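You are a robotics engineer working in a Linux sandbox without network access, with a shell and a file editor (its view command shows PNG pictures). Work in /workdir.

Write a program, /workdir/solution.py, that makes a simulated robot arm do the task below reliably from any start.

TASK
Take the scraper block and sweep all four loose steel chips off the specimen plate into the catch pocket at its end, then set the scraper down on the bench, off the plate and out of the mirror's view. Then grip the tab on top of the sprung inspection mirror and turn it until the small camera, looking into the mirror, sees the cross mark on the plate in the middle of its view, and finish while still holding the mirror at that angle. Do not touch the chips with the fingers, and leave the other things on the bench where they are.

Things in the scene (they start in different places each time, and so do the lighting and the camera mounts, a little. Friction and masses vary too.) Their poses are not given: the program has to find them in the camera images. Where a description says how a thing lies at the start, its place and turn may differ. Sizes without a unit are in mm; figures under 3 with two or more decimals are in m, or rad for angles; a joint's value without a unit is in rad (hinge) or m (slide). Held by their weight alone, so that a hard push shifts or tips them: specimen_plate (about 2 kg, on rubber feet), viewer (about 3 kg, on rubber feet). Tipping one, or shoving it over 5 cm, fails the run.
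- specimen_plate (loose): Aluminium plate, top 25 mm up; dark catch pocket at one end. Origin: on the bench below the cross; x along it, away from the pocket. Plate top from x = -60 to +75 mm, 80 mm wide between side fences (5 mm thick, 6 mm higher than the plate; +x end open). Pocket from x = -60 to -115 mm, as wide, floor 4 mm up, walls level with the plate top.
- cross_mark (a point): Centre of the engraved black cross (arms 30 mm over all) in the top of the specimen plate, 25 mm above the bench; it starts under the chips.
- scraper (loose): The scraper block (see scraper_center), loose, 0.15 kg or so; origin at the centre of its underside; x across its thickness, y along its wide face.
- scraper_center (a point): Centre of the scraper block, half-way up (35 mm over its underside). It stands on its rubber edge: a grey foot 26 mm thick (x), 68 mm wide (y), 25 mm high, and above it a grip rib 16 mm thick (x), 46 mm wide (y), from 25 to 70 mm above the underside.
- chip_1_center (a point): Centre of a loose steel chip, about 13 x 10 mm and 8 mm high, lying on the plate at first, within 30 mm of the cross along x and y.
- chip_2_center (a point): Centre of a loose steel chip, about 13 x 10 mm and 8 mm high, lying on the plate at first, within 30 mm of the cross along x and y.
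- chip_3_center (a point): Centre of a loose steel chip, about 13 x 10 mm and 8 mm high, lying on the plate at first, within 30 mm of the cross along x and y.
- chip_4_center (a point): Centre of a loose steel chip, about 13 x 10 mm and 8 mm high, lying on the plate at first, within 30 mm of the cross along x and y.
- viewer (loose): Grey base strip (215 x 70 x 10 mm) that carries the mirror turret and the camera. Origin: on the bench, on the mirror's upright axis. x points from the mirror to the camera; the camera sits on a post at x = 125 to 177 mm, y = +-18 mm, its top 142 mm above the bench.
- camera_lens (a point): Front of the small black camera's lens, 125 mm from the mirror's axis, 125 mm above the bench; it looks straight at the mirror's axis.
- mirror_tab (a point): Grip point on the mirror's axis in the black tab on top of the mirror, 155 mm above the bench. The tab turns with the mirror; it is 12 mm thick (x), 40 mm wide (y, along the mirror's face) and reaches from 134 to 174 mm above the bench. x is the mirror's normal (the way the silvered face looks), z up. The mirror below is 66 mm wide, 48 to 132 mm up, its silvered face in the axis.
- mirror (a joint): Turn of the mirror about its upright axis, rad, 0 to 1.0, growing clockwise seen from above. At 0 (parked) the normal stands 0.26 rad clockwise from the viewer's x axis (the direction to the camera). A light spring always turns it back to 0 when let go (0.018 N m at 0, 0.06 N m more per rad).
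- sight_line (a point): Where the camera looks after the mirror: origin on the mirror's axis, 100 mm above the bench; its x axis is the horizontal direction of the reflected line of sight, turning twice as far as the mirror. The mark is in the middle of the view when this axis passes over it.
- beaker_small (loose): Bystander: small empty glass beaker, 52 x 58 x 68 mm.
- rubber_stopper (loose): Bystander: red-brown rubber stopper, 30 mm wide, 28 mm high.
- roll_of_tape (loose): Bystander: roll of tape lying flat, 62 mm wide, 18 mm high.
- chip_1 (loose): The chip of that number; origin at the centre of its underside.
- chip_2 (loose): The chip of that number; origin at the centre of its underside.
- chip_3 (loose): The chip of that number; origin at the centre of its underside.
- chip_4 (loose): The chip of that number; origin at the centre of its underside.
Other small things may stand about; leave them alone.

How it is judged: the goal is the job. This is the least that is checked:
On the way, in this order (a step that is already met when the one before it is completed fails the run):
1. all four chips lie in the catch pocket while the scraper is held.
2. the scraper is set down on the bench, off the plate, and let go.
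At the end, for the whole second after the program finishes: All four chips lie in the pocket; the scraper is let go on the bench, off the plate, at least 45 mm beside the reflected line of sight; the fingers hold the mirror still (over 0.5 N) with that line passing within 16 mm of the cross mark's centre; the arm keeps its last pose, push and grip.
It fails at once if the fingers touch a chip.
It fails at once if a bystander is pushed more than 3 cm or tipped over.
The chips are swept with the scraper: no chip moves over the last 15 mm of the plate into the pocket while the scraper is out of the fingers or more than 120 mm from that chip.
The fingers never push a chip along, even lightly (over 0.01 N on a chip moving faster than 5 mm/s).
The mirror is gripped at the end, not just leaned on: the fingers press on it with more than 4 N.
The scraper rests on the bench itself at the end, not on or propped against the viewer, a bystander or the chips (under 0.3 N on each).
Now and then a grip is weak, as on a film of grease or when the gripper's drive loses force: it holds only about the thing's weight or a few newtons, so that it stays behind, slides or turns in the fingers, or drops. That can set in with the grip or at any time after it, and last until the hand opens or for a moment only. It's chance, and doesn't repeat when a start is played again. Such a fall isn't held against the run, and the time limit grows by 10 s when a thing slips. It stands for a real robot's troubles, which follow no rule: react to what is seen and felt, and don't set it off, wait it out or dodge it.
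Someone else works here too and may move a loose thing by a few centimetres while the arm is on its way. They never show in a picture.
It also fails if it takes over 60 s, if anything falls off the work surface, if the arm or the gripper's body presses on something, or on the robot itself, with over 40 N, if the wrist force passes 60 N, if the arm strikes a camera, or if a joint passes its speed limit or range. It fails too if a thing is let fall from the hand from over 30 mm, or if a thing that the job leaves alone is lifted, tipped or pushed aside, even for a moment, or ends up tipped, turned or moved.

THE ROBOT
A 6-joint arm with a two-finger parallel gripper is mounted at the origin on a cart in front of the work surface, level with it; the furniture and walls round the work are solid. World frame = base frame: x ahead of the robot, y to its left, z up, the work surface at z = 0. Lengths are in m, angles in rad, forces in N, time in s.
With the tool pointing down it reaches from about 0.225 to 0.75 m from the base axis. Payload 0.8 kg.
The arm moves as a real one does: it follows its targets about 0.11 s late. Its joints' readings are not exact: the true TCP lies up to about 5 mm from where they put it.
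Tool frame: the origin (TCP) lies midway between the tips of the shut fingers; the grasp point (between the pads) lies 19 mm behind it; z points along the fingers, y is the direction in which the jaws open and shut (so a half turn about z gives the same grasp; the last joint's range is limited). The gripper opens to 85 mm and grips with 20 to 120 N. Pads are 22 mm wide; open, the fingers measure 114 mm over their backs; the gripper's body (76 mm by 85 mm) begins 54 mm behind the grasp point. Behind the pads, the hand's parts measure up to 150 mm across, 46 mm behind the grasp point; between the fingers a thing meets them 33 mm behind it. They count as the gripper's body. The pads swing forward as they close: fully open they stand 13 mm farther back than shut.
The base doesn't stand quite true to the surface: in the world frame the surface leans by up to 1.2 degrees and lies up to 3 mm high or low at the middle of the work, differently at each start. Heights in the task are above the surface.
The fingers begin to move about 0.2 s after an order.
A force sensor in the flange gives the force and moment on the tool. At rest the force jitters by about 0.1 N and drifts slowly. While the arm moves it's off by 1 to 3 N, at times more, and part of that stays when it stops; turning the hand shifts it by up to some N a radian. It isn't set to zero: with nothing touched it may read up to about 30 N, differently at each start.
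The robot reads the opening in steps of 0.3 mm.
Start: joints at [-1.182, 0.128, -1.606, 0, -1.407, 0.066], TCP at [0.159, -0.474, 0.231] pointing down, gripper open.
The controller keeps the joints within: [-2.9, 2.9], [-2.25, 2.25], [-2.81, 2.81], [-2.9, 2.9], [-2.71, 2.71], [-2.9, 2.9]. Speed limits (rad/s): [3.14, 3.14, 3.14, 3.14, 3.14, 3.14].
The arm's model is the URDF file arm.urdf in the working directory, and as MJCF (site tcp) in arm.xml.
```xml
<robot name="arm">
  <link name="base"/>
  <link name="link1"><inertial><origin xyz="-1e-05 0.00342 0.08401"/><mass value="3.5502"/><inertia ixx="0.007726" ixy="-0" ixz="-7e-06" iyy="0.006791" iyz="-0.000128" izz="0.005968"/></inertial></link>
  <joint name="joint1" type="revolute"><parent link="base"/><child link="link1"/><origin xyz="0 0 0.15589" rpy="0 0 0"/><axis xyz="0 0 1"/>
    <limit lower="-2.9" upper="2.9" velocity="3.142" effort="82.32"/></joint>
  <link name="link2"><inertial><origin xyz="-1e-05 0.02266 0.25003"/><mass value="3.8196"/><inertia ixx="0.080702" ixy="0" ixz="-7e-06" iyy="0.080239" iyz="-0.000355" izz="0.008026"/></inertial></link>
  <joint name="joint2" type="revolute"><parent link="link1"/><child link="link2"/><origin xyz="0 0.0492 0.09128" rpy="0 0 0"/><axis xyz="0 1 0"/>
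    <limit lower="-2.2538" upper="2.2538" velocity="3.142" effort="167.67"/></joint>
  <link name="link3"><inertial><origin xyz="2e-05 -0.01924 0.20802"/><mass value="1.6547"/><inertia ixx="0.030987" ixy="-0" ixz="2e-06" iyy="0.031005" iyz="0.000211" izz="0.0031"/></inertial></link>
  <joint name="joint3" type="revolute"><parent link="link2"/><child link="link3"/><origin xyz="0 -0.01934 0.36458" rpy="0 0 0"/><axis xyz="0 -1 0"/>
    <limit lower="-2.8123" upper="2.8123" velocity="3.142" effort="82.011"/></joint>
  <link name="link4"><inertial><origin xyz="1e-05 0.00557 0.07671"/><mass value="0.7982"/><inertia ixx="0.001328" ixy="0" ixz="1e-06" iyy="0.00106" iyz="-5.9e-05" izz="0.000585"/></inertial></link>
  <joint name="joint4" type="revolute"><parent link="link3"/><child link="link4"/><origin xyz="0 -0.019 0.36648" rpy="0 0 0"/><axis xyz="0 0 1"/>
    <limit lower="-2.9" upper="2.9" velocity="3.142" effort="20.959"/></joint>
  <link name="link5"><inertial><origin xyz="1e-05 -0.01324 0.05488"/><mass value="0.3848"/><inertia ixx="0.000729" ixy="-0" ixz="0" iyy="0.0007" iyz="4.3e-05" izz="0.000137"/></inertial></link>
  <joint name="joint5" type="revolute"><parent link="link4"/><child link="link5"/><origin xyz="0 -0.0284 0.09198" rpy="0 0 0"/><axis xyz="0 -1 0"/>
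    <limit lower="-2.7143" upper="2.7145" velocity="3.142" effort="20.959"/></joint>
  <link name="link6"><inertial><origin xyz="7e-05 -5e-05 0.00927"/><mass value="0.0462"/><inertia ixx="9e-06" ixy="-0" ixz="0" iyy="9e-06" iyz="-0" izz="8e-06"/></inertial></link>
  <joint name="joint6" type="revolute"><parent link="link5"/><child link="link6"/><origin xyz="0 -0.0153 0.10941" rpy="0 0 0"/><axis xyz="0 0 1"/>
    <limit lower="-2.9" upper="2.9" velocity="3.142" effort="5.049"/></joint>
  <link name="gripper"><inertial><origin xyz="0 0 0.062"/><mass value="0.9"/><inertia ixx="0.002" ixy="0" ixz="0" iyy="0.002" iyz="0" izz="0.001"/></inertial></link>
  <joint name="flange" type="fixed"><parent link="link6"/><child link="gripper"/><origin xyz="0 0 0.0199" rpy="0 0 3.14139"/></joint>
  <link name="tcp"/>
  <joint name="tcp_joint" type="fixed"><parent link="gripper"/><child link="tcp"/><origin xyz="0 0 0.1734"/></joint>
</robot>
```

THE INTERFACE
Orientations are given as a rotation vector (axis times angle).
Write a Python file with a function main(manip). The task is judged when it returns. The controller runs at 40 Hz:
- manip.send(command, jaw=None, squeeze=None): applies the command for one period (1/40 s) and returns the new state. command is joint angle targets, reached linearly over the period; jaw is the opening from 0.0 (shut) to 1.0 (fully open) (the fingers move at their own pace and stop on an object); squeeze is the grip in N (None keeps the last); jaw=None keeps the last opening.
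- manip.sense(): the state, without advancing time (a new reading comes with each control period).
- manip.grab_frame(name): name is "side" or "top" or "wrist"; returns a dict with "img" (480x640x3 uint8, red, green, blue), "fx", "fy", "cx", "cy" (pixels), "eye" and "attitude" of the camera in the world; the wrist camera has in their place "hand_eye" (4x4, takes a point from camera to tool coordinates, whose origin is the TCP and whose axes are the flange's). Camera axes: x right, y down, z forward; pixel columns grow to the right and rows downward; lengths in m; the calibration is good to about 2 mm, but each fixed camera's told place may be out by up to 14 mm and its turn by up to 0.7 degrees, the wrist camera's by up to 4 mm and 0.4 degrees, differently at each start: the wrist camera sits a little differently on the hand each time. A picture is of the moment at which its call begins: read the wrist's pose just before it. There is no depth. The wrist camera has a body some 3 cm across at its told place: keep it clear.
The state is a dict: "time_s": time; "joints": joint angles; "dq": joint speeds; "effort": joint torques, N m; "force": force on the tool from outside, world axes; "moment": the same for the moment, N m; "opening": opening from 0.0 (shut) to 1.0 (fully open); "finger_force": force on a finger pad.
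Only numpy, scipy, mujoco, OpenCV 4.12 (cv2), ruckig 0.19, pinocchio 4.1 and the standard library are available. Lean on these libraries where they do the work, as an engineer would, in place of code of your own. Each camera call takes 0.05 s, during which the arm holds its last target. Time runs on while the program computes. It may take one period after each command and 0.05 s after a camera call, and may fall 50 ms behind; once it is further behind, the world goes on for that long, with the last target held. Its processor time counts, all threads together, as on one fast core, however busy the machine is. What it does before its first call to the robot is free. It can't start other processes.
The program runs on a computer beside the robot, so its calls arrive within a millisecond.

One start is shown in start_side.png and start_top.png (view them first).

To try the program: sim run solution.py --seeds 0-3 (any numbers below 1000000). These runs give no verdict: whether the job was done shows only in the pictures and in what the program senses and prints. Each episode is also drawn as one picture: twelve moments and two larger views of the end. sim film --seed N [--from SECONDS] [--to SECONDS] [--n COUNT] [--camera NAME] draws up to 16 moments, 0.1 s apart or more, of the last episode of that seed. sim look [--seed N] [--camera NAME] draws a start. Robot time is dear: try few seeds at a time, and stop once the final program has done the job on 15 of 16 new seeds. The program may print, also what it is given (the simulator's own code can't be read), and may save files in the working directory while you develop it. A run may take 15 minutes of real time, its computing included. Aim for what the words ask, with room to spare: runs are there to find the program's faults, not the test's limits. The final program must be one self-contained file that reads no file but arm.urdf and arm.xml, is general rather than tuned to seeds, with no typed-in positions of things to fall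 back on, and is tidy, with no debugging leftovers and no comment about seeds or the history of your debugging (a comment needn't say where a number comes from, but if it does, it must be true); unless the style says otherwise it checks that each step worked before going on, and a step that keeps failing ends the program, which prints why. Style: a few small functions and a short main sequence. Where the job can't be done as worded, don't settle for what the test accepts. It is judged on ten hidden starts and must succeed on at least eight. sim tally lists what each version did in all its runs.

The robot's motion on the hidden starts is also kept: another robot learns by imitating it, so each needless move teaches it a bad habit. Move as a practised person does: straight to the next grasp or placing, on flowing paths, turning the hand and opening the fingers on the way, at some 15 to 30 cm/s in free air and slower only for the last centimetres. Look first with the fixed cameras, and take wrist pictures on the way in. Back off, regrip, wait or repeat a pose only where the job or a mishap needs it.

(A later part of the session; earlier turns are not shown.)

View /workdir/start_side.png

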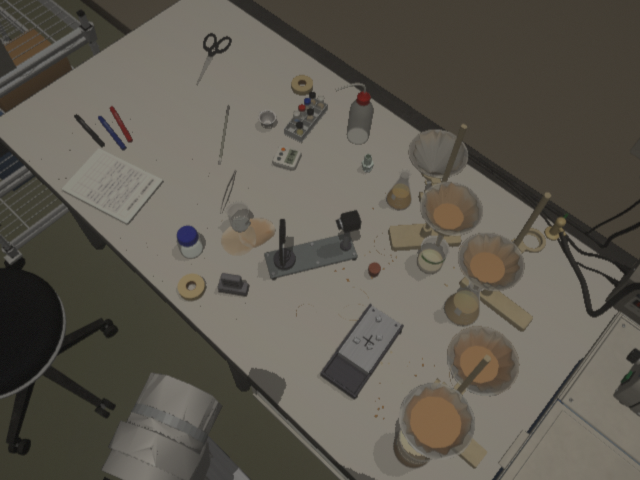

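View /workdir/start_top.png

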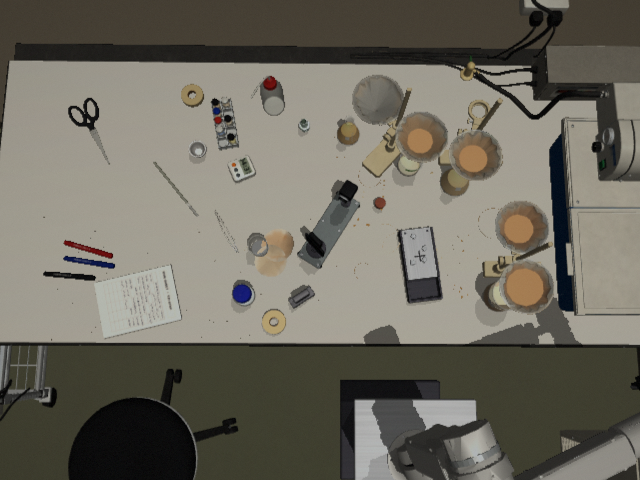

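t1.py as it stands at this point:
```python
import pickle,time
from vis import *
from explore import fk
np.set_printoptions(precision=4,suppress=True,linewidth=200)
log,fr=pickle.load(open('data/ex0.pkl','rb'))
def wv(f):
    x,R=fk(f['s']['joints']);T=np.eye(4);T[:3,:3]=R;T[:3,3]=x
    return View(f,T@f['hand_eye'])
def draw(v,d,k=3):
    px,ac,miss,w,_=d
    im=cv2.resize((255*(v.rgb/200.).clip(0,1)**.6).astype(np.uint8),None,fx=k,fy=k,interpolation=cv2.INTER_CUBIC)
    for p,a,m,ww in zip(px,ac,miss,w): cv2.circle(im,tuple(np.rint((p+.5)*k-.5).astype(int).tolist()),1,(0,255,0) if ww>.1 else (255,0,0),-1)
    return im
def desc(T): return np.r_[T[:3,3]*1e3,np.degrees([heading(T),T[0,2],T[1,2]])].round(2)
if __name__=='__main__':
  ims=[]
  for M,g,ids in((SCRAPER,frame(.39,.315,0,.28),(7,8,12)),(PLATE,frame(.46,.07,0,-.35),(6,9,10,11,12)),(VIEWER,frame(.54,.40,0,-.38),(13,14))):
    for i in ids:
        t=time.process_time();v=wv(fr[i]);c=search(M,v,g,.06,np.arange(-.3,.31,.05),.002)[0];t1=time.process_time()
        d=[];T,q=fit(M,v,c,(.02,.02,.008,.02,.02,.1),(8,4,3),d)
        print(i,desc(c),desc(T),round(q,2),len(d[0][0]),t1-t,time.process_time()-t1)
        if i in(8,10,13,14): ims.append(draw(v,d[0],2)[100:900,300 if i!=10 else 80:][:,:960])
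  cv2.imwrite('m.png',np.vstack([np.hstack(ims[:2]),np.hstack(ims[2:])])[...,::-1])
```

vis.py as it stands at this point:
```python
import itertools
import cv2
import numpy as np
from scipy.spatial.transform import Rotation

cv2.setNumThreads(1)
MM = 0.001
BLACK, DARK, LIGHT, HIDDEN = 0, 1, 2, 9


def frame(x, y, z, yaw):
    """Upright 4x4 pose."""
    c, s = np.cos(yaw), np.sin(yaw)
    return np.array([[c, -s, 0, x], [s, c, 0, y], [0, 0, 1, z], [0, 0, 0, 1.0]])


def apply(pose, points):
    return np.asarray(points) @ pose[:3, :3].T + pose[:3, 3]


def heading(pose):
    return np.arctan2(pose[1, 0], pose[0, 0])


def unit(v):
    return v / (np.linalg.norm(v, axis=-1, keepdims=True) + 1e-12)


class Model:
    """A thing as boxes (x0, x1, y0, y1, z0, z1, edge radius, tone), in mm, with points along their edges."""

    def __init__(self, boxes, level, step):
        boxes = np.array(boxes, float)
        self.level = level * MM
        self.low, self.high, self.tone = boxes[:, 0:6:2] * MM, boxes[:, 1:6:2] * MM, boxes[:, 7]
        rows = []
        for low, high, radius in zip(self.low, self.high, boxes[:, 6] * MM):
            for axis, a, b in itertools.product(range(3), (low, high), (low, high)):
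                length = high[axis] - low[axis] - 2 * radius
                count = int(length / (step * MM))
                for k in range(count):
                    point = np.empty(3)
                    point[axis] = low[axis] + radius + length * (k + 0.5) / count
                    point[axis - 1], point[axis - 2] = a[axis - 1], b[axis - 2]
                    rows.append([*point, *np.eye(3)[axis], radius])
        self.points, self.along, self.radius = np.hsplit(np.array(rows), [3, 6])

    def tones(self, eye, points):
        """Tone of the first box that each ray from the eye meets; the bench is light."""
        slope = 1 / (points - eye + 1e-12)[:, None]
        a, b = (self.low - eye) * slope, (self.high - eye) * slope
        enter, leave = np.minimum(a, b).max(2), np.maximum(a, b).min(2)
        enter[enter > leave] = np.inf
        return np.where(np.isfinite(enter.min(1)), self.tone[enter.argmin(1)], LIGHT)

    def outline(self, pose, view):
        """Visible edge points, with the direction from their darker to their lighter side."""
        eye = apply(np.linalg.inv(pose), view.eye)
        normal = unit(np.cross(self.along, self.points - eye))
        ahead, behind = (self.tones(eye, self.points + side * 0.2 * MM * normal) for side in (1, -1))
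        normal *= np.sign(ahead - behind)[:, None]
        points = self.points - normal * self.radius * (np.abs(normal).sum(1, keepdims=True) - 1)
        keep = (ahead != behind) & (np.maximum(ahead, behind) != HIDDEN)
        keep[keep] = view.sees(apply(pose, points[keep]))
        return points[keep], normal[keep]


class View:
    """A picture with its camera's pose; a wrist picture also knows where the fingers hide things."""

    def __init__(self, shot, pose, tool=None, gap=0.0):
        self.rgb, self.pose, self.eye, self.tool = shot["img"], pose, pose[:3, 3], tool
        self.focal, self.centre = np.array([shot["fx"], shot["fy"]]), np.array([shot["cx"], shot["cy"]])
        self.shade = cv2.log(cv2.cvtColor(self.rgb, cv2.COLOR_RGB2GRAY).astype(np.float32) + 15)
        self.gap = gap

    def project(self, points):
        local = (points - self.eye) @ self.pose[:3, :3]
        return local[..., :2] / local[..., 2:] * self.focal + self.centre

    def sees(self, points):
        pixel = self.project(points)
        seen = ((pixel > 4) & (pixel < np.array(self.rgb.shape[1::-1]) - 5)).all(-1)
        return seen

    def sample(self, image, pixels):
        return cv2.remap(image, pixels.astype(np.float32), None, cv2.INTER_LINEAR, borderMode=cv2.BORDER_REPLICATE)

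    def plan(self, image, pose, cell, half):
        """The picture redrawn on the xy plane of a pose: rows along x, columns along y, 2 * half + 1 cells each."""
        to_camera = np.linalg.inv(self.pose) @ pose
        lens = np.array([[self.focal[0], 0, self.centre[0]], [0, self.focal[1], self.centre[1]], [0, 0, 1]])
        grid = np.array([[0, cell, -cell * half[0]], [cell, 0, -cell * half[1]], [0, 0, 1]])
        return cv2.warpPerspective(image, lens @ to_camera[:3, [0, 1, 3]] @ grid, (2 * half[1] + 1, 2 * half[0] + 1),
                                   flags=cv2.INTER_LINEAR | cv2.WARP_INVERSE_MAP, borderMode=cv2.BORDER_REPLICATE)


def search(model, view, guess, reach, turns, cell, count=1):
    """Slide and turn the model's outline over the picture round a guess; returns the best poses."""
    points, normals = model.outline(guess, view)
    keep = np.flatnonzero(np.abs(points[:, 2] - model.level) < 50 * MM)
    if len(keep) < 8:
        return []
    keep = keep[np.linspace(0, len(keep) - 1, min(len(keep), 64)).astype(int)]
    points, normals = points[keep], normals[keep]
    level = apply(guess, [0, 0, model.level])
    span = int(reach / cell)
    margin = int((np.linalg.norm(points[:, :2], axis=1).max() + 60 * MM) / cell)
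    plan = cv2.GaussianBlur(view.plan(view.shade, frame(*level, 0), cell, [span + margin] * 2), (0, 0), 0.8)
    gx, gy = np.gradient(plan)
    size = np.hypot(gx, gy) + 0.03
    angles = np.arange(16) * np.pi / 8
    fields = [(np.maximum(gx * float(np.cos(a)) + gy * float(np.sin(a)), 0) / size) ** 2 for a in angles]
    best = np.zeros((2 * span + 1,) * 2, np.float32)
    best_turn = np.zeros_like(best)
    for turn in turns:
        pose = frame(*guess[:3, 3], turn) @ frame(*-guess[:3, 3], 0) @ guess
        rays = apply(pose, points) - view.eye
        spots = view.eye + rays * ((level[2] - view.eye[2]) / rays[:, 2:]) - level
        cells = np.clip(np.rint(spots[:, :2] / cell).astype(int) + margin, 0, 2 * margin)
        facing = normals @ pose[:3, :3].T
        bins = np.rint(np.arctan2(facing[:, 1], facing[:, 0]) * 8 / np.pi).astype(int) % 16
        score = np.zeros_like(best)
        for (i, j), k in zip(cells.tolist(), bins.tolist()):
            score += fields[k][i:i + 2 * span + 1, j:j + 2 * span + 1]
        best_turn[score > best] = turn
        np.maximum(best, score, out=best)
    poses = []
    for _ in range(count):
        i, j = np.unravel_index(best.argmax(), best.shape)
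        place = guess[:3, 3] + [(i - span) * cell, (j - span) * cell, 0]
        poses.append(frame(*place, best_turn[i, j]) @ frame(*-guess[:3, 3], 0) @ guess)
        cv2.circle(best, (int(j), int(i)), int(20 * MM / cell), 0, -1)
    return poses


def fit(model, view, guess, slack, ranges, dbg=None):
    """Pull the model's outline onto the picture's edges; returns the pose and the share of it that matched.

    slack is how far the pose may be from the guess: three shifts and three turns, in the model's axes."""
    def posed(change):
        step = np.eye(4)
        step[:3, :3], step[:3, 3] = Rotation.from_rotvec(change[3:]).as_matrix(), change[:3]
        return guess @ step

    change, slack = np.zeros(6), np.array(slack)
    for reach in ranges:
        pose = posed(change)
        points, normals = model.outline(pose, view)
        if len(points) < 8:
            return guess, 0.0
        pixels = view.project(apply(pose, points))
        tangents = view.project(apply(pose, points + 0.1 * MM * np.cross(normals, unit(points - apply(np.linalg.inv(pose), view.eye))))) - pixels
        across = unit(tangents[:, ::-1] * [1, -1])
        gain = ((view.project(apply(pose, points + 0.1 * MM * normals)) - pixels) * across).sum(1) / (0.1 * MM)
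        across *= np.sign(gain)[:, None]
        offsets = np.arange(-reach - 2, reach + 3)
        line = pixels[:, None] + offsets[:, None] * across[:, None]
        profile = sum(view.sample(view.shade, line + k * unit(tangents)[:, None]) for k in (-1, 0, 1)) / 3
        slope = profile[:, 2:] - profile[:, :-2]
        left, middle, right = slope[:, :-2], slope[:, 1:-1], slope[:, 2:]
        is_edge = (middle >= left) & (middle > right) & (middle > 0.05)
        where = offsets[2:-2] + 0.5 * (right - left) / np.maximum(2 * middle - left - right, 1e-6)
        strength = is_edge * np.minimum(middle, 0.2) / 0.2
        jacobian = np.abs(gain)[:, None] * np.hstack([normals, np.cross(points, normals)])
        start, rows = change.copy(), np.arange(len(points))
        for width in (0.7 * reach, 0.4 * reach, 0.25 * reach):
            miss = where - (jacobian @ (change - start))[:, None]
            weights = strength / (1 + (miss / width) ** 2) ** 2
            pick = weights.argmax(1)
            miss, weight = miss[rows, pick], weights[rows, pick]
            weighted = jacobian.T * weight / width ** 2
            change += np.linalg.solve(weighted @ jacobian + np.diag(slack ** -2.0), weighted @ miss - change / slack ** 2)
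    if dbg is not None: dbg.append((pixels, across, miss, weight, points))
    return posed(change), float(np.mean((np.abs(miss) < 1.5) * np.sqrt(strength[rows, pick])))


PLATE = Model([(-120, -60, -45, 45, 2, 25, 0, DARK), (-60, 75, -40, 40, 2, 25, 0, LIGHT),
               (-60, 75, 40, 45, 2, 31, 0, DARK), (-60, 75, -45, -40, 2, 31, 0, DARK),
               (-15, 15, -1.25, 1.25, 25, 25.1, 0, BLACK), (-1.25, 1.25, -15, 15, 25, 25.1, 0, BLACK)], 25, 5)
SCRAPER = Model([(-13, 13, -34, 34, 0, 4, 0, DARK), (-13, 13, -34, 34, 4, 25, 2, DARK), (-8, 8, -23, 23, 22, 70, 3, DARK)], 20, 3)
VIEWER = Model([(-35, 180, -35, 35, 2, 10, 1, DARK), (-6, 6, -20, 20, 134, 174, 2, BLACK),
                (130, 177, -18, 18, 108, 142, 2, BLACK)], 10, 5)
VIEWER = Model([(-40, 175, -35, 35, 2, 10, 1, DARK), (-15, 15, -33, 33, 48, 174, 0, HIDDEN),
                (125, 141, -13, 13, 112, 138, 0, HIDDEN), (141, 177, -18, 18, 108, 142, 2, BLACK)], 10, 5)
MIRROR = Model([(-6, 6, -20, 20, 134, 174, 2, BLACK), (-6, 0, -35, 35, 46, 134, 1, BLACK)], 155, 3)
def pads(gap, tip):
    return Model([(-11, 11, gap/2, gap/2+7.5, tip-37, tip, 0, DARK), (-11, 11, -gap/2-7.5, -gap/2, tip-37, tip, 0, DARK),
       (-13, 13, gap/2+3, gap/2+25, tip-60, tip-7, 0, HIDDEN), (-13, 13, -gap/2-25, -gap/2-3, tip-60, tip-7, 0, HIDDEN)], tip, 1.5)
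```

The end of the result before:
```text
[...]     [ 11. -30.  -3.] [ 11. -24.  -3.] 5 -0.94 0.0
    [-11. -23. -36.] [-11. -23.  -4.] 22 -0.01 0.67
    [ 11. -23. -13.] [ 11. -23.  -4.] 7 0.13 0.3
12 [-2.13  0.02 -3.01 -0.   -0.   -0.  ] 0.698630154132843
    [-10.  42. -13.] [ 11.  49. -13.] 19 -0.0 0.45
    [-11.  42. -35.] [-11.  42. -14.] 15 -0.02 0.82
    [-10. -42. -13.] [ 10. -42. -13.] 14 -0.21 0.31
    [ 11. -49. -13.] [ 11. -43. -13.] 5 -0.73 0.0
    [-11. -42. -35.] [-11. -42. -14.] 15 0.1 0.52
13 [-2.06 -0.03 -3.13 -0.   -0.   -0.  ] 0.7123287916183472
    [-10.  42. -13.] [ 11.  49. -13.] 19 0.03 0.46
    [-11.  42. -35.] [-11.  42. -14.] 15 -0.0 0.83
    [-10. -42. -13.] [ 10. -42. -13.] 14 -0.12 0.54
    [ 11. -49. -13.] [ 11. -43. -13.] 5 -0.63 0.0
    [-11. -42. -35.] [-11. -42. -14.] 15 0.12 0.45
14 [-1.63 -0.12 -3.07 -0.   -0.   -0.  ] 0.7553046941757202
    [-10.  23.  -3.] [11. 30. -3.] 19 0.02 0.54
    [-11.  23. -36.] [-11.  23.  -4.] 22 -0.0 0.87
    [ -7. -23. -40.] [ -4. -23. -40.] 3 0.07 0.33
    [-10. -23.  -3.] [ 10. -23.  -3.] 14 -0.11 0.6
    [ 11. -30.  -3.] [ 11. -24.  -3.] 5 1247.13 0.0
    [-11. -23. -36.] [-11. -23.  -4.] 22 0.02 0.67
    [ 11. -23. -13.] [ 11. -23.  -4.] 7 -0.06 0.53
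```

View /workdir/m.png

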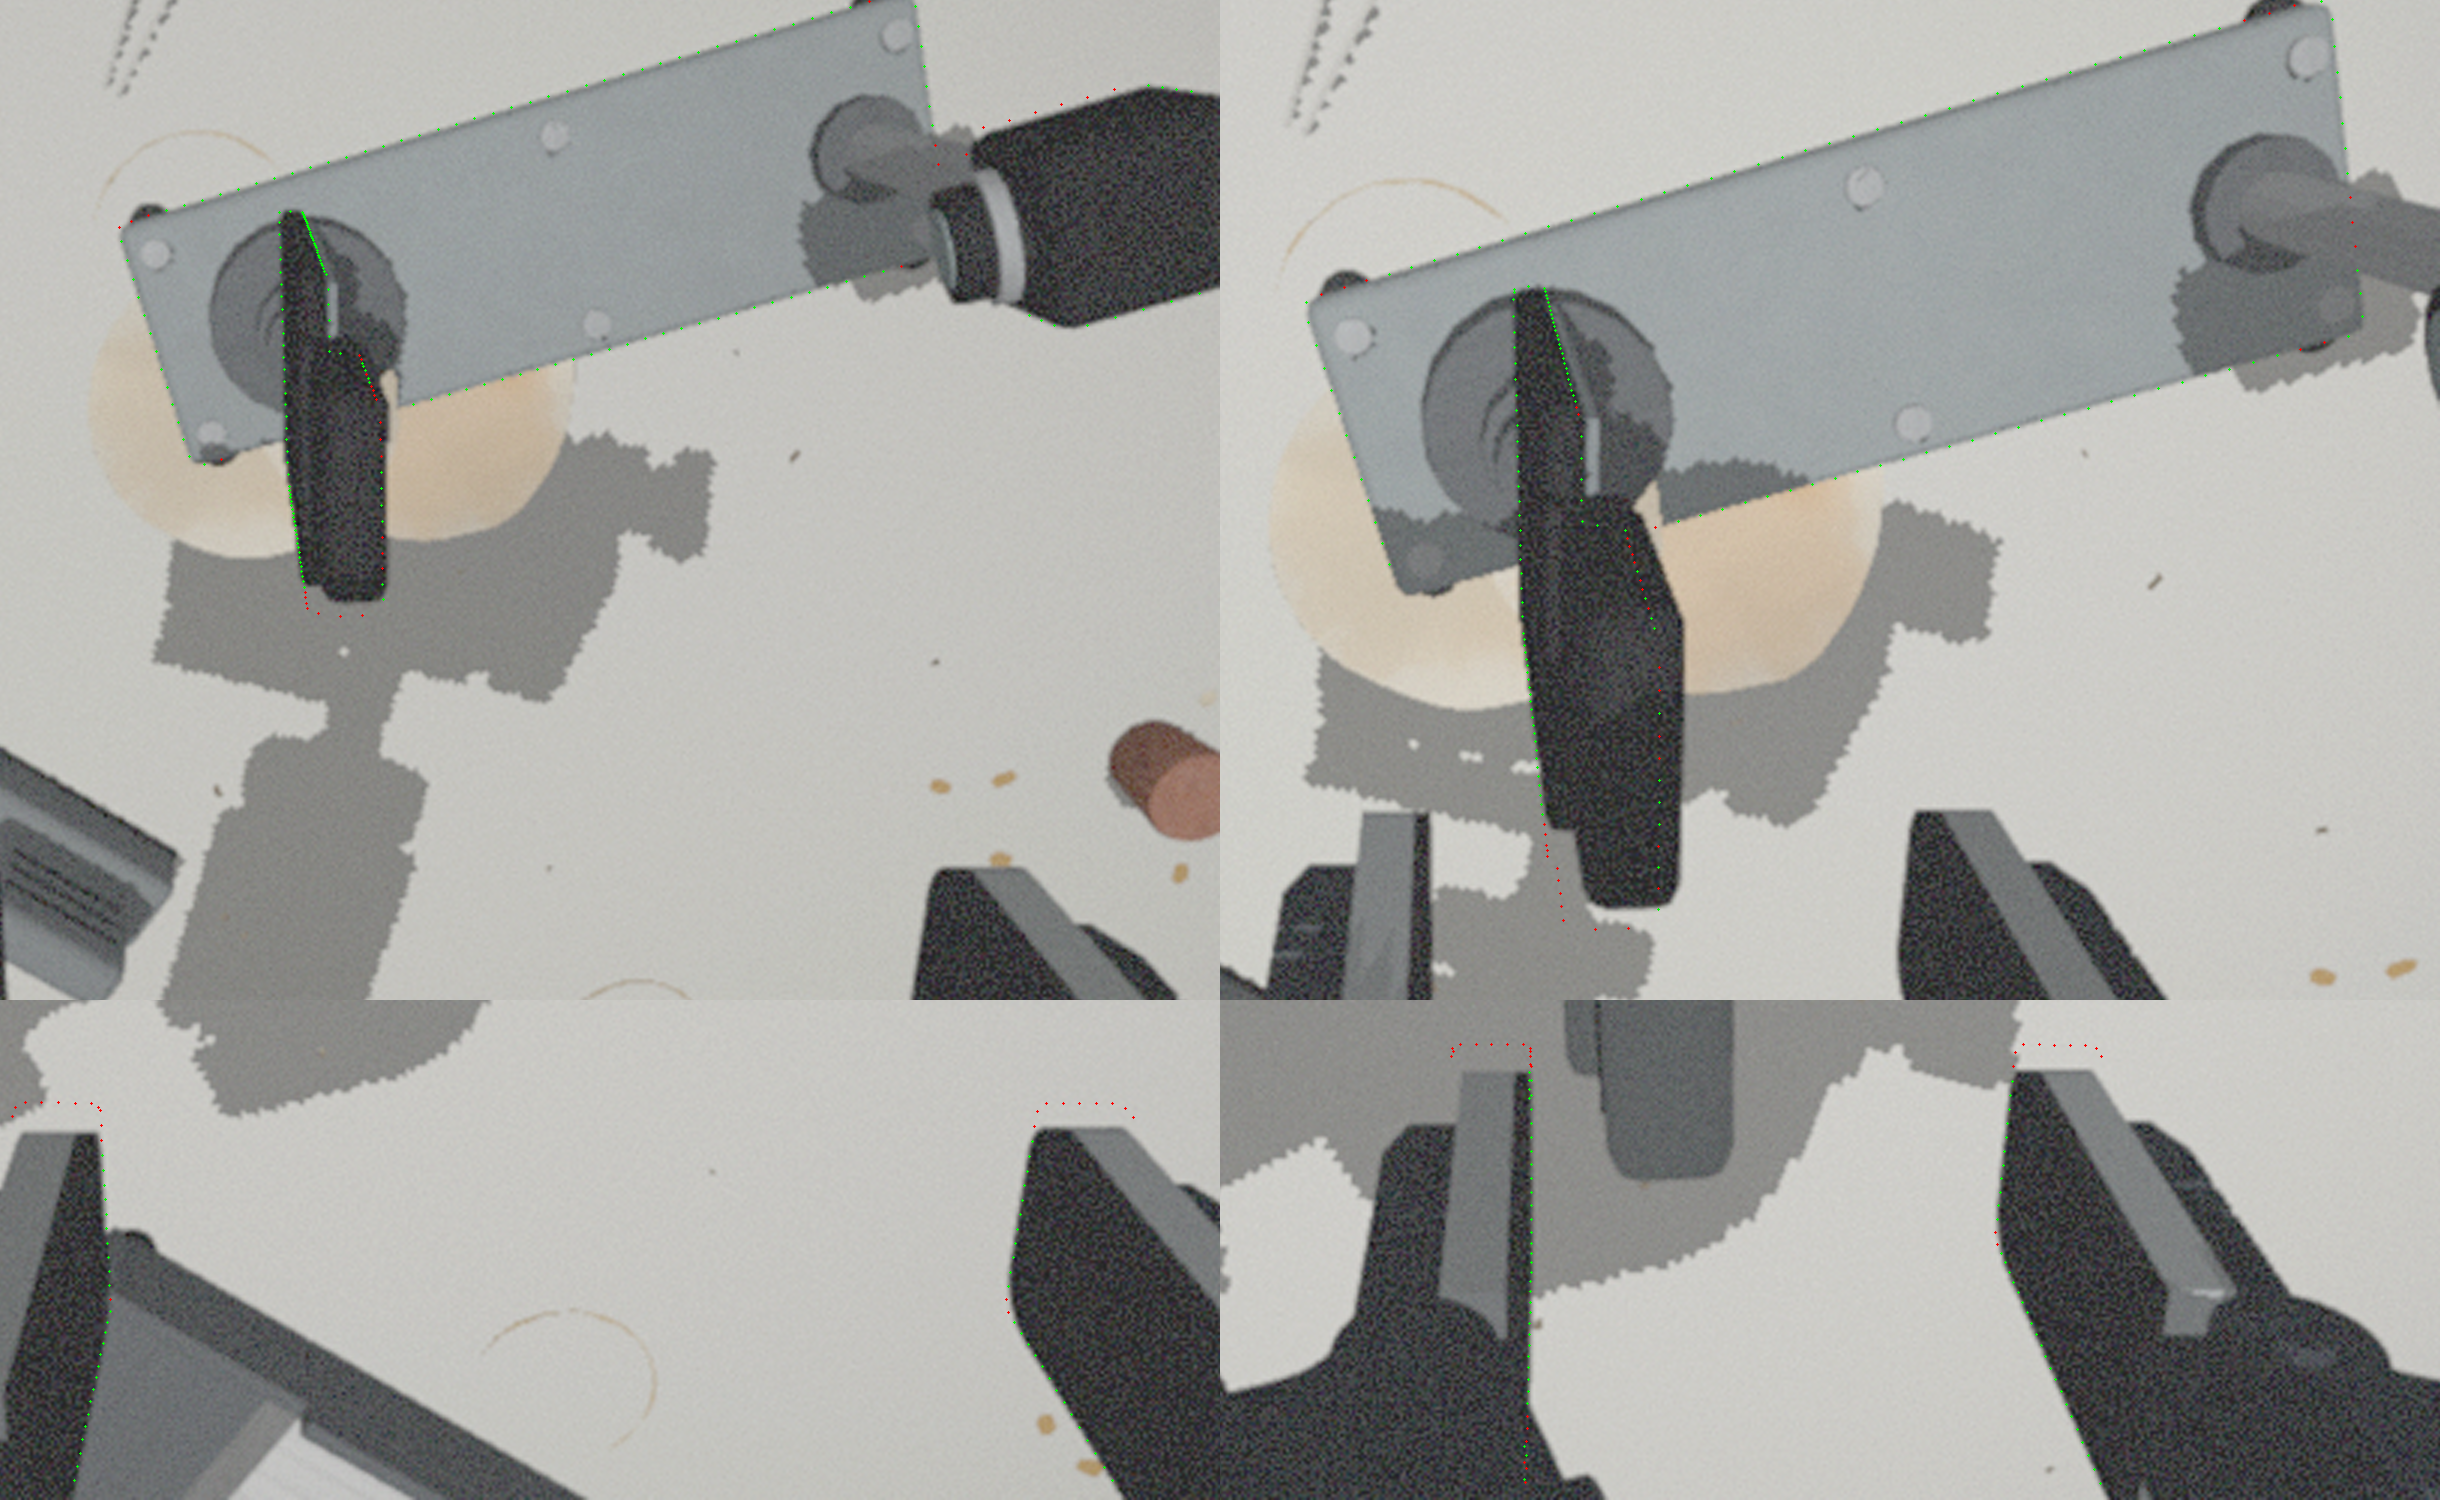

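```bash
cd /workdir; cat > t3.py <<'E'
from t1 import *
ims=[]
def resid(v,T,d):
    px,ac,miss,w,P=d
    dist=np.linalg.norm(apply(T,P)-v.eye,axis=1); mm=miss*dist/533*1e3
    groups=np.split(np.arange(len(P)),np.flatnonzero(np.linalg.norm(np.diff(P,axis=0),axis=1)>.006)+1)
    for g in groups:
        if len(g)>2: print('   ',(P[g[0]]*1e3).round(),(P[g[-1]]*1e3).round(),len(g),np.median(mm[g]).round(2),w[g].mean().round(2))
if __name__=='__main__':
 TAB = Model([(-6, 6, -20, 20, 134, 174, 2, BLACK), (-9, 1, -37, 37, 44, 134, 1, HIDDEN)], 155, 2)
 MIRROR = Model([(-6, 6, -20, 20, 134, 174, 2, BLACK), (-8, -1, -35, 35, 46, 134, 1, BLACK)], 155, 2)
 for i in (13,14):
    v=wv(fr[i]);d=[];c=search(VIEWER,v,frame(.54,.40,0,-.38),.06,np.arange(-.3,.31,.05),.002)[0]
    T,q=fit(VIEWER,v,c,(.02,.02,.008,.02,.02,.1),(8,4,3),d);print(desc(T),q)
    T2,q=fit(TAB,v,T@frame(0,0,0,-.26),(.005,.005,.003,.003,.003,.03),(16,8,4,3),d);print(desc(T2),q,desc(np.linalg.inv(T)@T2));resid(v,T2,d[1])
    T3,q=fit(MIRROR,v,T2,(1e-6,)*6,(8,),d);resid(v,T3,d[2])
    ims.append(draw(v,d[2],6)[700:2300,1800:2500])
 cv2.imwrite('m.png',np.hstack(ims)[...,::-1])
E
python3 t3.py
```

View /workdir/m.png

```text
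[532.32 399.42   1.48 -20.34   0.69  -0.48] 0.886956512928009
[534.24 398.45   1.82 -35.04   0.69  -0.49] 0.9215993881225586 [  2.13  -0.24   0.37 -14.7    0.    -0.01]
    [ -1. -19. 174.] [  6.  17. 174.] 21 0.01 0.84
    [  5.  20. 137.] [  5.  20. 171.] 18 0.01 0.66
    [ -3. -19. 174.] [  6.  17. 174.] 22 -0.0 0.97
    [  5.  20. 137.] [  5.  20. 171.] 18 0.02 0.79
    [ -8. -33.  46.] [-8. 33. 46.] 34 -0.92 0.52
    [ -1.  21. 134.] [ -1.  33. 134.] 7 -0.63 0.56
    [ -8. -35.  48.] [ -8. -35. 132.] 43 -1.28 0.3
    [-1. 35. 48.] [ -1.  35. 132.] 43 -1.45 0.24
[532.66 398.9   -0.13 -20.15  -0.55  -1.07] 0.8963544964790344
[533.26 400.4   -1.   -35.07  -0.56  -1.05] 0.5368162393569946 [  0.05   1.59  -0.9  -14.92  -0.01   0.01]
    [ -3. -19. 174.] [  6.  17. 174.] 22 0.04 0.23
    [ -6. -20. 161.] [ -6. -20. 171.] 6 1.4 0.0
    [  6.  20. 137.] [  6.  20. 171.] 18 -0.06 0.19
    [ -3. -19. 174.] [  3. -19. 174.] 4 -1.45 0.38
    [  6. -17. 174.] [  6.  17. 174.] 18 0.16 0.35
    [ -6. -20. 159.] [ -6. -20. 171.] 7 1.35 0.08
    [  6.  20. 137.] [  6.  20. 171.] 18 -0.03 0.38
    [ -8. -33.  46.] [-8. 33. 46.] 34 -2.89 0.21
    [ -1.  21. 134.] [ -1.  33. 134.] 7 -0.5 0.32
    [ -8. -35.  48.] [ -8. -35. 132.] 43 -4.77 0.04
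    [-8. 35. 48.] [-8. 35. 56.] 5 -284.66 0.0
    [-1. 35. 48.] [ -1.  35. 132.] 43 0.32 0.25
```

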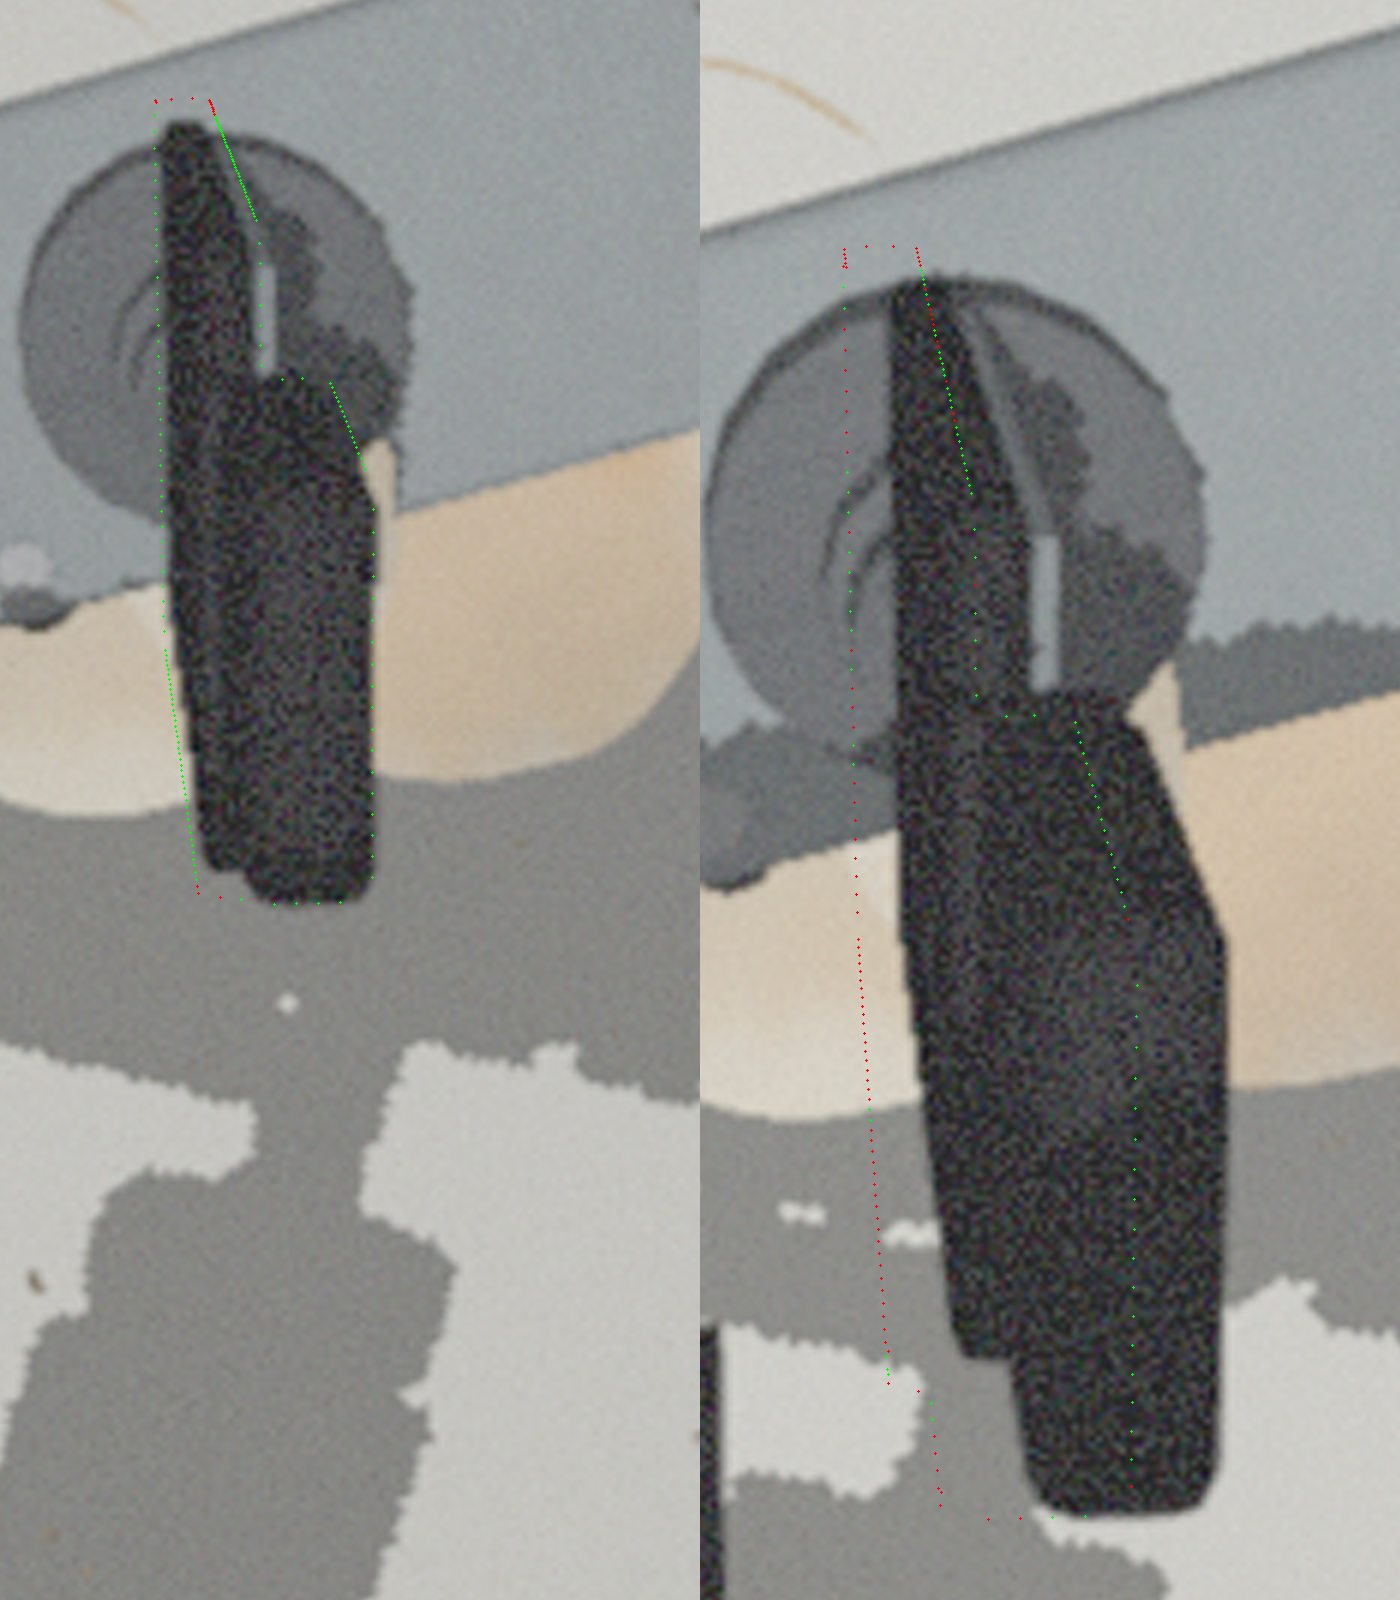

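```bash
cd /workdir; python3 - <<'E'
s=open('vis.py').read()
s=s.replace("astype(np.float32) + 15)","astype(np.float32) + 30)")
s=s.replace("""        strength = is_edge * np.minimum(middle, 0.2) / 0.2
""","""        strength = is_edge * np.minimum(middle / np.maximum(0.6 * middle.max(1, keepdims=True), 0.15), 1) ** 2
""").replace("middle > 0.05","middle > 0.04").replace("np.hypot(gx, gy) + 0.03","np.hypot(gx, gy) + 0.02")
s+='''
VIEWER = Model([(-42, 173, -35, 35, 2, 10, 1, DARK), (-15, 15, -33, 33, 48, 174, 0, HIDDEN),
                (125, 141, -13, 13, 112, 138, 0, HIDDEN), (141, 177, -17, 17, 110, 142, 2, BLACK)], 10, 5)
MIRROR = Model([(-6, 6, -20, 20, 134, 174, 2, BLACK), (-7, -2, -33, 33, 48, 132, 0, BLACK), (-2, 0, -33, 33, 48, 132, 0, HIDDEN)], 155, 3)
'''
open('vis.py','w').write(s)
E
cat > t4.py <<'E'
from t3 import *
for i in (13,14):
    v=wv(fr[i]);d=[];c=search(VIEWER,v,frame(.54,.40,0,-.38),.06,np.arange(-.3,.31,.05),.002)[0]
    T,q=fit(VIEWER,v,c,(.02,.02,.008,.01,.01,.1),(8,4,3),d);print(desc(T),q)
    c=search(MIRROR,v,frame(*T[:3,3],heading(T)-.26),.012,[0],.001)[0]
    T2,q=fit(MIRROR,v,c@frame(0,0,0,0),(.005,.005,.003,.01,.01,.03),(12,6,4,3),d);print(desc(T2),apply(T2,[0,0,.155])*1e3,q,desc(np.linalg.inv(T)@T2));resid(v,T2,d[1])
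import glob
cal=dict(fr[0]); 
def top(s):
    f=dict(cal);f['img']=cv2.imread(f'looks/top_{s}.png')[...,::-1].copy()
    T=np.eye(4);T[:3,:3]=Rotation.from_rotvec(f['attitude']).as_matrix();T[:3,3]=f['eye']
    return View(f,T)
ims=[];rows=[]
for s in range(1,60):
    v=top(s);t=time.process_time();out=[];o='';im=cv2.resize(v.rgb,None,fx=1.5,fy=1.5)
    for M,turns in((PLATE,72),(VIEWER,72),(SCRAPER,18)):
        cs=search(M,v,frame(.5,.2,0,0),.38,np.arange(turns)*(2*np.pi/72 if turns==72 else np.pi/18),.004 if turns==72 else .003,4)
        fs=sorted([fit(M,v,c,(.01,.01,1e-4,1e-4,1e-4,.1),(4,3)) for c in cs],key=lambda a:-a[1])
        out.append(fs[0][0]);o+=' %s %.2f %.2f |'%(desc(fs[0][0])[[0,1,3]].round(),fs[0][1],fs[1][1])
        for p in v.project(apply(fs[0][0],M.outline(fs[0][0],v)[0])): cv2.circle(im,tuple(np.rint(p*1.5).astype(int).tolist()),0,(255,0,0))
    print(s,o,'%.2f'%(time.process_time()-t),'scr-mir %.0f'%(1e3*np.linalg.norm((out[1]-out[2])[:3,3])))
    ims.append(im[220:540,330:750])
ims.append(ims[0])
for k in(0,1): cv2.imwrite(f'm{k}.png',np.vstack([np.hstack(ims[k*30+i*5:k*30+i*5+5]) for i in range(6)])[...,::-1])
E
python3 t4.py
```

```text
[533.9  398.57   0.09 -20.15  -0.28  -0.25] 0.9491667151451111
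[534.05 398.23   0.64 -35.01   0.7   -0.54] [535.948 396.758 155.619] 0.9487101435661316 [  0.26  -0.26   0.55 -14.87   1.02   0.07]
    [ -2. -19. 174.] [  6.  16. 174.] 14 0.08 0.79
    [  5.  20. 138.] [  5.  20. 170.] 12 0.03 0.68
    [ -7. -32.  48.] [-7. 32. 48.] 22 0.11 0.84
    [ -7. -33.  50.] [ -7. -33. 130.] 28 -0.01 0.86
[534.54 398.15  -0.17 -20.14  -0.38  -0.57] 0.9044053554534912
[534.13 397.54  -0.46 -35.09   0.65  -1.  ] [535.8806 394.8302 154.5016] 0.9845009446144104 [ -0.17  -0.71  -0.28 -14.96   1.11  -0.05]
    [ -2. -19. 174.] [  6.  16. 174.] 14 0.08 0.71
    [ -6. -20. 156.] [ -6. -20. 170.] 6 -0.44 0.09
    [  5.  20. 138.] [  5.  20. 170.] 12 -0.08 0.81
    [ -7. -32.  48.] [-7. 32. 48.] 22 -0.0 0.85
    [ -7. -33.  50.] [ -7. -33. 130.] 28 0.07 0.73
1  [ 391. -178. -129.] 0.44 0.43 | [675. 301. 101.] 0.84 0.67 | [328. 256.  65.] 0.75 0.63 | 0.23 scr-mir 350
2  [497.  -0. -15.] 0.99 0.76 | [531. 225. -24.] 0.96 0.84 | [515. 207.  69.] 0.81 0.73 | 0.23 scr-mir 23
3  [496. -21.   4.] 1.00 0.63 | [592. 326. -24.] 0.97 0.80 | [451. 210.  48.] 1.00 0.78 | 0.23 scr-mir 184
4  [542. 104. -16.] 1.00 0.65 | [170. 120. -88.] 0.43 0.37 | [401. 292. 150.] 1.00 0.81 | 0.24 scr-mir 288
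5  [547.  58.  -8.] 0.99 0.71 | [563. 394. -22.] 0.99 0.84 | [478. 219.  58.] 1.00 0.79 | 0.25 scr-mir 194
6  [604.  -6.  -7.] 1.00 0.60 | [563. 263. -24.] 0.99 0.81 | [432. 234. 133.] 1.00 0.54 | 0.24 scr-mir 134
7  [641.  52. -11.] 1.00 0.60 | [203. 188. -89.] 0.60 0.46 | [551. 263.  15.] 0.97 0.60 | 0.24 scr-mir 356
8  [509.  26.  13.] 1.00 0.62 | [647. 265. 149.] 0.87 0.79 | [448. 236.  67.] 1.00 0.63 | 0.23 scr-mir 201
9  [504. -90.  10.] 1.00 0.59 | [576. 375. -30.] 0.97 0.78 | [451. 204.  74.] 1.00 0.81 | 0.23 scr-mir 213
10  [549.  29. -13.] 1.00 0.70 | [571. 411. -27.] 0.97 0.83 | [691. 350. 148.] 0.66 0.62 | 0.24 scr-mir 135
11  [534. -25. -20.] 1.00 0.70 | [552. 216. -24.] 0.84 0.70 | [319. 301.   3.] 1.00 0.67 | 0.23 scr-mir 248
12  [569. 103. -15.] 1.00 0.68 | [555. 283. -25.] 0.98 0.80 | [454. 315. 162.] 1.00 0.86 | 0.23 scr-mir 106
13  [594. 108.  -9.] 1.00 0.66 | [751. 251. 153.] 0.81 0.76 | [807. 472. 115.] 0.58 0.55 | 0.25 scr-mir 228
14  [552. 138.  18.] 0.99 0.62 | [587. 412. -34.] 0.99 0.81 | [539. 283. 127.] 0.99 0.69 | 0.24 scr-mir 138
15  [482.  36.  16.] 1.00 0.68 | [510. 351. -21.] 0.98 0.86 | [344. 385. 128.] 0.97 0.80 | 0.24 scr-mir 169
16  [504. -69. -18.] 1.00 0.64 | [562. 265. -28.] 0.99 0.76 | [572. 271. 118.] 0.66 0.57 | 0.23 scr-mir 12
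17  [463.  70. -20.] 1.00 0.68 | [671. 353. 159.] 0.88 0.77 | [394. 309.  20.] 1.00 0.62 | 0.24 scr-mir 281
18  [548.  69.  -7.] 1.00 0.63 | [544. 290. -31.] 1.00 0.85 | [427. 261.  29.] 1.00 0.64 | 0.23 scr-mir 121
19  [485. -63.  -5.] 1.00 0.59 | [554. 268. -35.] 0.98 0.86 | [445. 291.  -1.] 0.97 0.55 | 0.22 scr-mir 111
20  [580.  58. -17.] 0.99 0.68 | [521. 343. -20.] 0.96 0.87 | [409. 258.  46.] 1.00 0.60 | 0.23 scr-mir 140
21  [577. -34. -17.] 1.00 0.65 | [535. 166. -28.] 0.96 0.87 | [527. 350.  60.] 1.00 0.69 | 0.23 scr-mir 184
22  [481. -80.   2.] 0.99 0.65 | [596. 358. -36.] 0.69 0.56 | [541. 201. 163.] 0.99 0.78 | 0.23 scr-mir 166
23  [515. -52. -19.] 1.00 0.61 | [576. 370. -30.] 0.92 0.70 | [337. 288. 165.] 0.91 0.56 | 0.23 scr-mir 252
24  [620.  13.   5.] 1.00 0.59 | [700. 249. 150.] 0.79 0.77 | [351. 263.  81.] 0.99 0.69 | 0.23 scr-mir 349
25  [599. 122. -17.] 1.00 0.73 | [566. 357. -37.] 0.99 0.82 | [407. 405. 140.] 1.00 0.55 | 0.23 scr-mir 166
26  [487. -44.  -0.] 1.00 0.67 | [201. 156. -90.] 0.58 0.51 | [502. 354.  52.] 0.75 0.58 | 0.23 scr-mir 360
27  [600. -68.  -6.] 0.99 0.68 | [611. 294. -40.] 0.88 0.73 | [463. 162.  53.] 1.00 0.78 | 0.23 scr-mir 197
28  [591.  44.   8.] 1.00 0.67 | [578. 301. -35.] 0.96 0.72 | [407. 378. 158.] 0.98 0.64 | 0.23 scr-mir 187
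29  [632. 124.  -9.] 0.97 0.76 | [554. 347. -24.] 0.96 0.87 | [563. 353. 123.] 0.66 0.43 | 0.23 scr-mir 11
30  [636. 168. -18.] 1.00 0.74 | [500. 392. -33.] 0.97 0.82 | [445. 259.   2.] 1.00 0.76 | 0.23 scr-mir 144
31  [501.  52. -10.] 1.00 0.63 | [572. 342. -28.] 0.96 0.80 | [437. 221.  61.] 1.00 0.59 | 0.23 scr-mir 182
32  [597. 101.   2.] 1.00 0.73 | [570. 275. -23.] 0.98 0.80 | [413. 241.  83.] 1.00 0.66 | 0.22 scr-mir 161
33  [487. -47.  -2.] 0.99 0.66 | [619. 382. -38.] 0.98 0.50 | [484. 148. 140.] 0.99 0.60 | 0.23 scr-mir 270
34  [539. -18.  -7.] 1.00 0.72 | [553. 278. -39.] 0.97 0.72 | [520. 371. 108.] 1.00 0.78 | 0.23 scr-mir 98
35  [537.  54. -10.] 1.00 0.57 | [637. 277. 146.] 0.92 0.56 | [458. 187.  14.] 1.00 0.75 | 0.23 scr-mir 200
36  [594.  24.   7.] 1.00 0.61 | [611. 321. -21.] 0.98 0.79 | [377. 278. 118.] 0.97 0.62 | 0.23 scr-mir 237
37  [591.  -8.  17.] 1.00 0.62 | [567. 211. -21.] 0.97 0.82 | [547. 116.  91.] 0.83 0.61 | 0.19 scr-mir 98
38  [513. -82.  -4.] 1.00 0.61 | [525. 178. -31.] 0.99 0.86 | [537. 171. 133.] 0.92 0.50 | 0.20 scr-mir 14
39  [494. 108.   7.] 1.00 0.65 | [571. 362. -41.] 0.71 0.61 | [423. 267. 157.] 1.00 0.68 | 0.19 scr-mir 176
40  [445.  52.   5.] 0.99 0.65 | [541. 204. -26.] 0.97 0.82 | [386. 271.  92.] 0.97 0.80 | 0.18 scr-mir 169
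41  [602. -37.  -7.] 1.00 0.75 | [698. 311. 151.] 0.85 0.63 | [544. 209. 106.] 1.00 0.68 | 0.18 scr-mir 185
42  [479. -70. -19.] 1.00 0.62 | [607. 264. -35.] 0.95 0.77 | [729. 174. 139.] 0.72 0.56 | 0.18 scr-mir 152
43  [543. 143.  13.] 1.00 0.68 | [251. 232. -91.] 0.50 0.30 | [485. 312.   5.] 1.00 0.68 | 0.18 scr-mir 247
44  [470.  66.   6.] 0.98 0.61 | [708. 232. 140.] 0.84 0.35 | [468. 295. 120.] 0.99 0.70 | 0.18 scr-mir 248
45  [509. -50.  14.] 1.00 0.70 | [570. 166. -24.] 0.96 0.85 | [575. 165. 148.] 0.76 0.53 | 0.19 scr-mir 5
46  [626.  77.  19.] 0.99 0.64 | [583. 339. -34.] 0.95 0.78 | [403. 321. 166.] 1.00 0.69 | 0.18 scr-mir 181
47  [569. 104.  13.] 0.99 0.67 | [614. 274. -36.] 0.80 0.67 | [429. 226.  30.] 1.00 0.64 | 0.21 scr-mir 191
48  [ 562. -101.    5.] 1.00 0.55 | [613. 270. -26.] 1.00 0.81 | [624. 275. 122.] 0.75 0.67 | 0.18 scr-mir 12
49  [454. 136. -14.] 1.00 0.73 | [561. 365. -23.] 0.99 0.82 | [552. 242. 127.] 1.00 0.55 | 0.19 scr-mir 124
50  [536. 145.   8.] 1.00 0.65 | [563. 312. -35.] 0.98 0.80 | [447. 284.  72.] 1.00 0.69 | 0.18 scr-mir 119
51  [525.  27.   3.] 1.00 0.63 | [587. 357. -28.] 0.98 0.79 | [421. 148. 110.] 0.98 0.61 | 0.19 scr-mir 267
52  [500.  47.  18.] 0.89 0.53 | [198. -28.  92.] 0.30 0.28 | [499. 219. 119.] 0.97 0.63 | 0.19 scr-mir 390
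53  [567. 114. -13.] 1.00 0.74 | [693. 320. 142.] 0.79 0.77 | [731. 292.  50.] 0.76 0.48 | 0.18 scr-mir 47
54  [507.  68. -20.] 1.00 0.66 | [549. 248. -35.] 1.00 0.80 | [442. 252.  17.] 1.00 0.78 | 0.18 scr-mir 107
55  [601.  30.  16.] 1.00 0.75 | [592. 292. -23.] 0.99 0.76 | [501. 230.  47.] 0.99 0.63 | 0.18 scr-mir 109
56  [508. -24.   3.] 1.00 0.59 | [514. 258. -22.] 0.99 0.75 | [396. 265.  32.] 1.00 0.70 | 0.19 scr-mir 119
57  [644.  39. -10.] 1.00 0.68 | [557. 305. -36.] 0.97 0.86 | [532. 168.  80.] 1.00 0.64 | 0.18 scr-mir 139
58  [582.   5.  10.] 1.00 0.69 | [587. 267. -24.] 0.99 0.82 | [597. 269. 123.] 0.75 0.61 | 0.19 scr-mir 10
59  [546.  62.  -7.] 1.00 0.64 | [560. 210. -22.] 1.00 0.83 | [340. 352. 110.] 1.00 0.83 | 0.18 scr-mir 262
```

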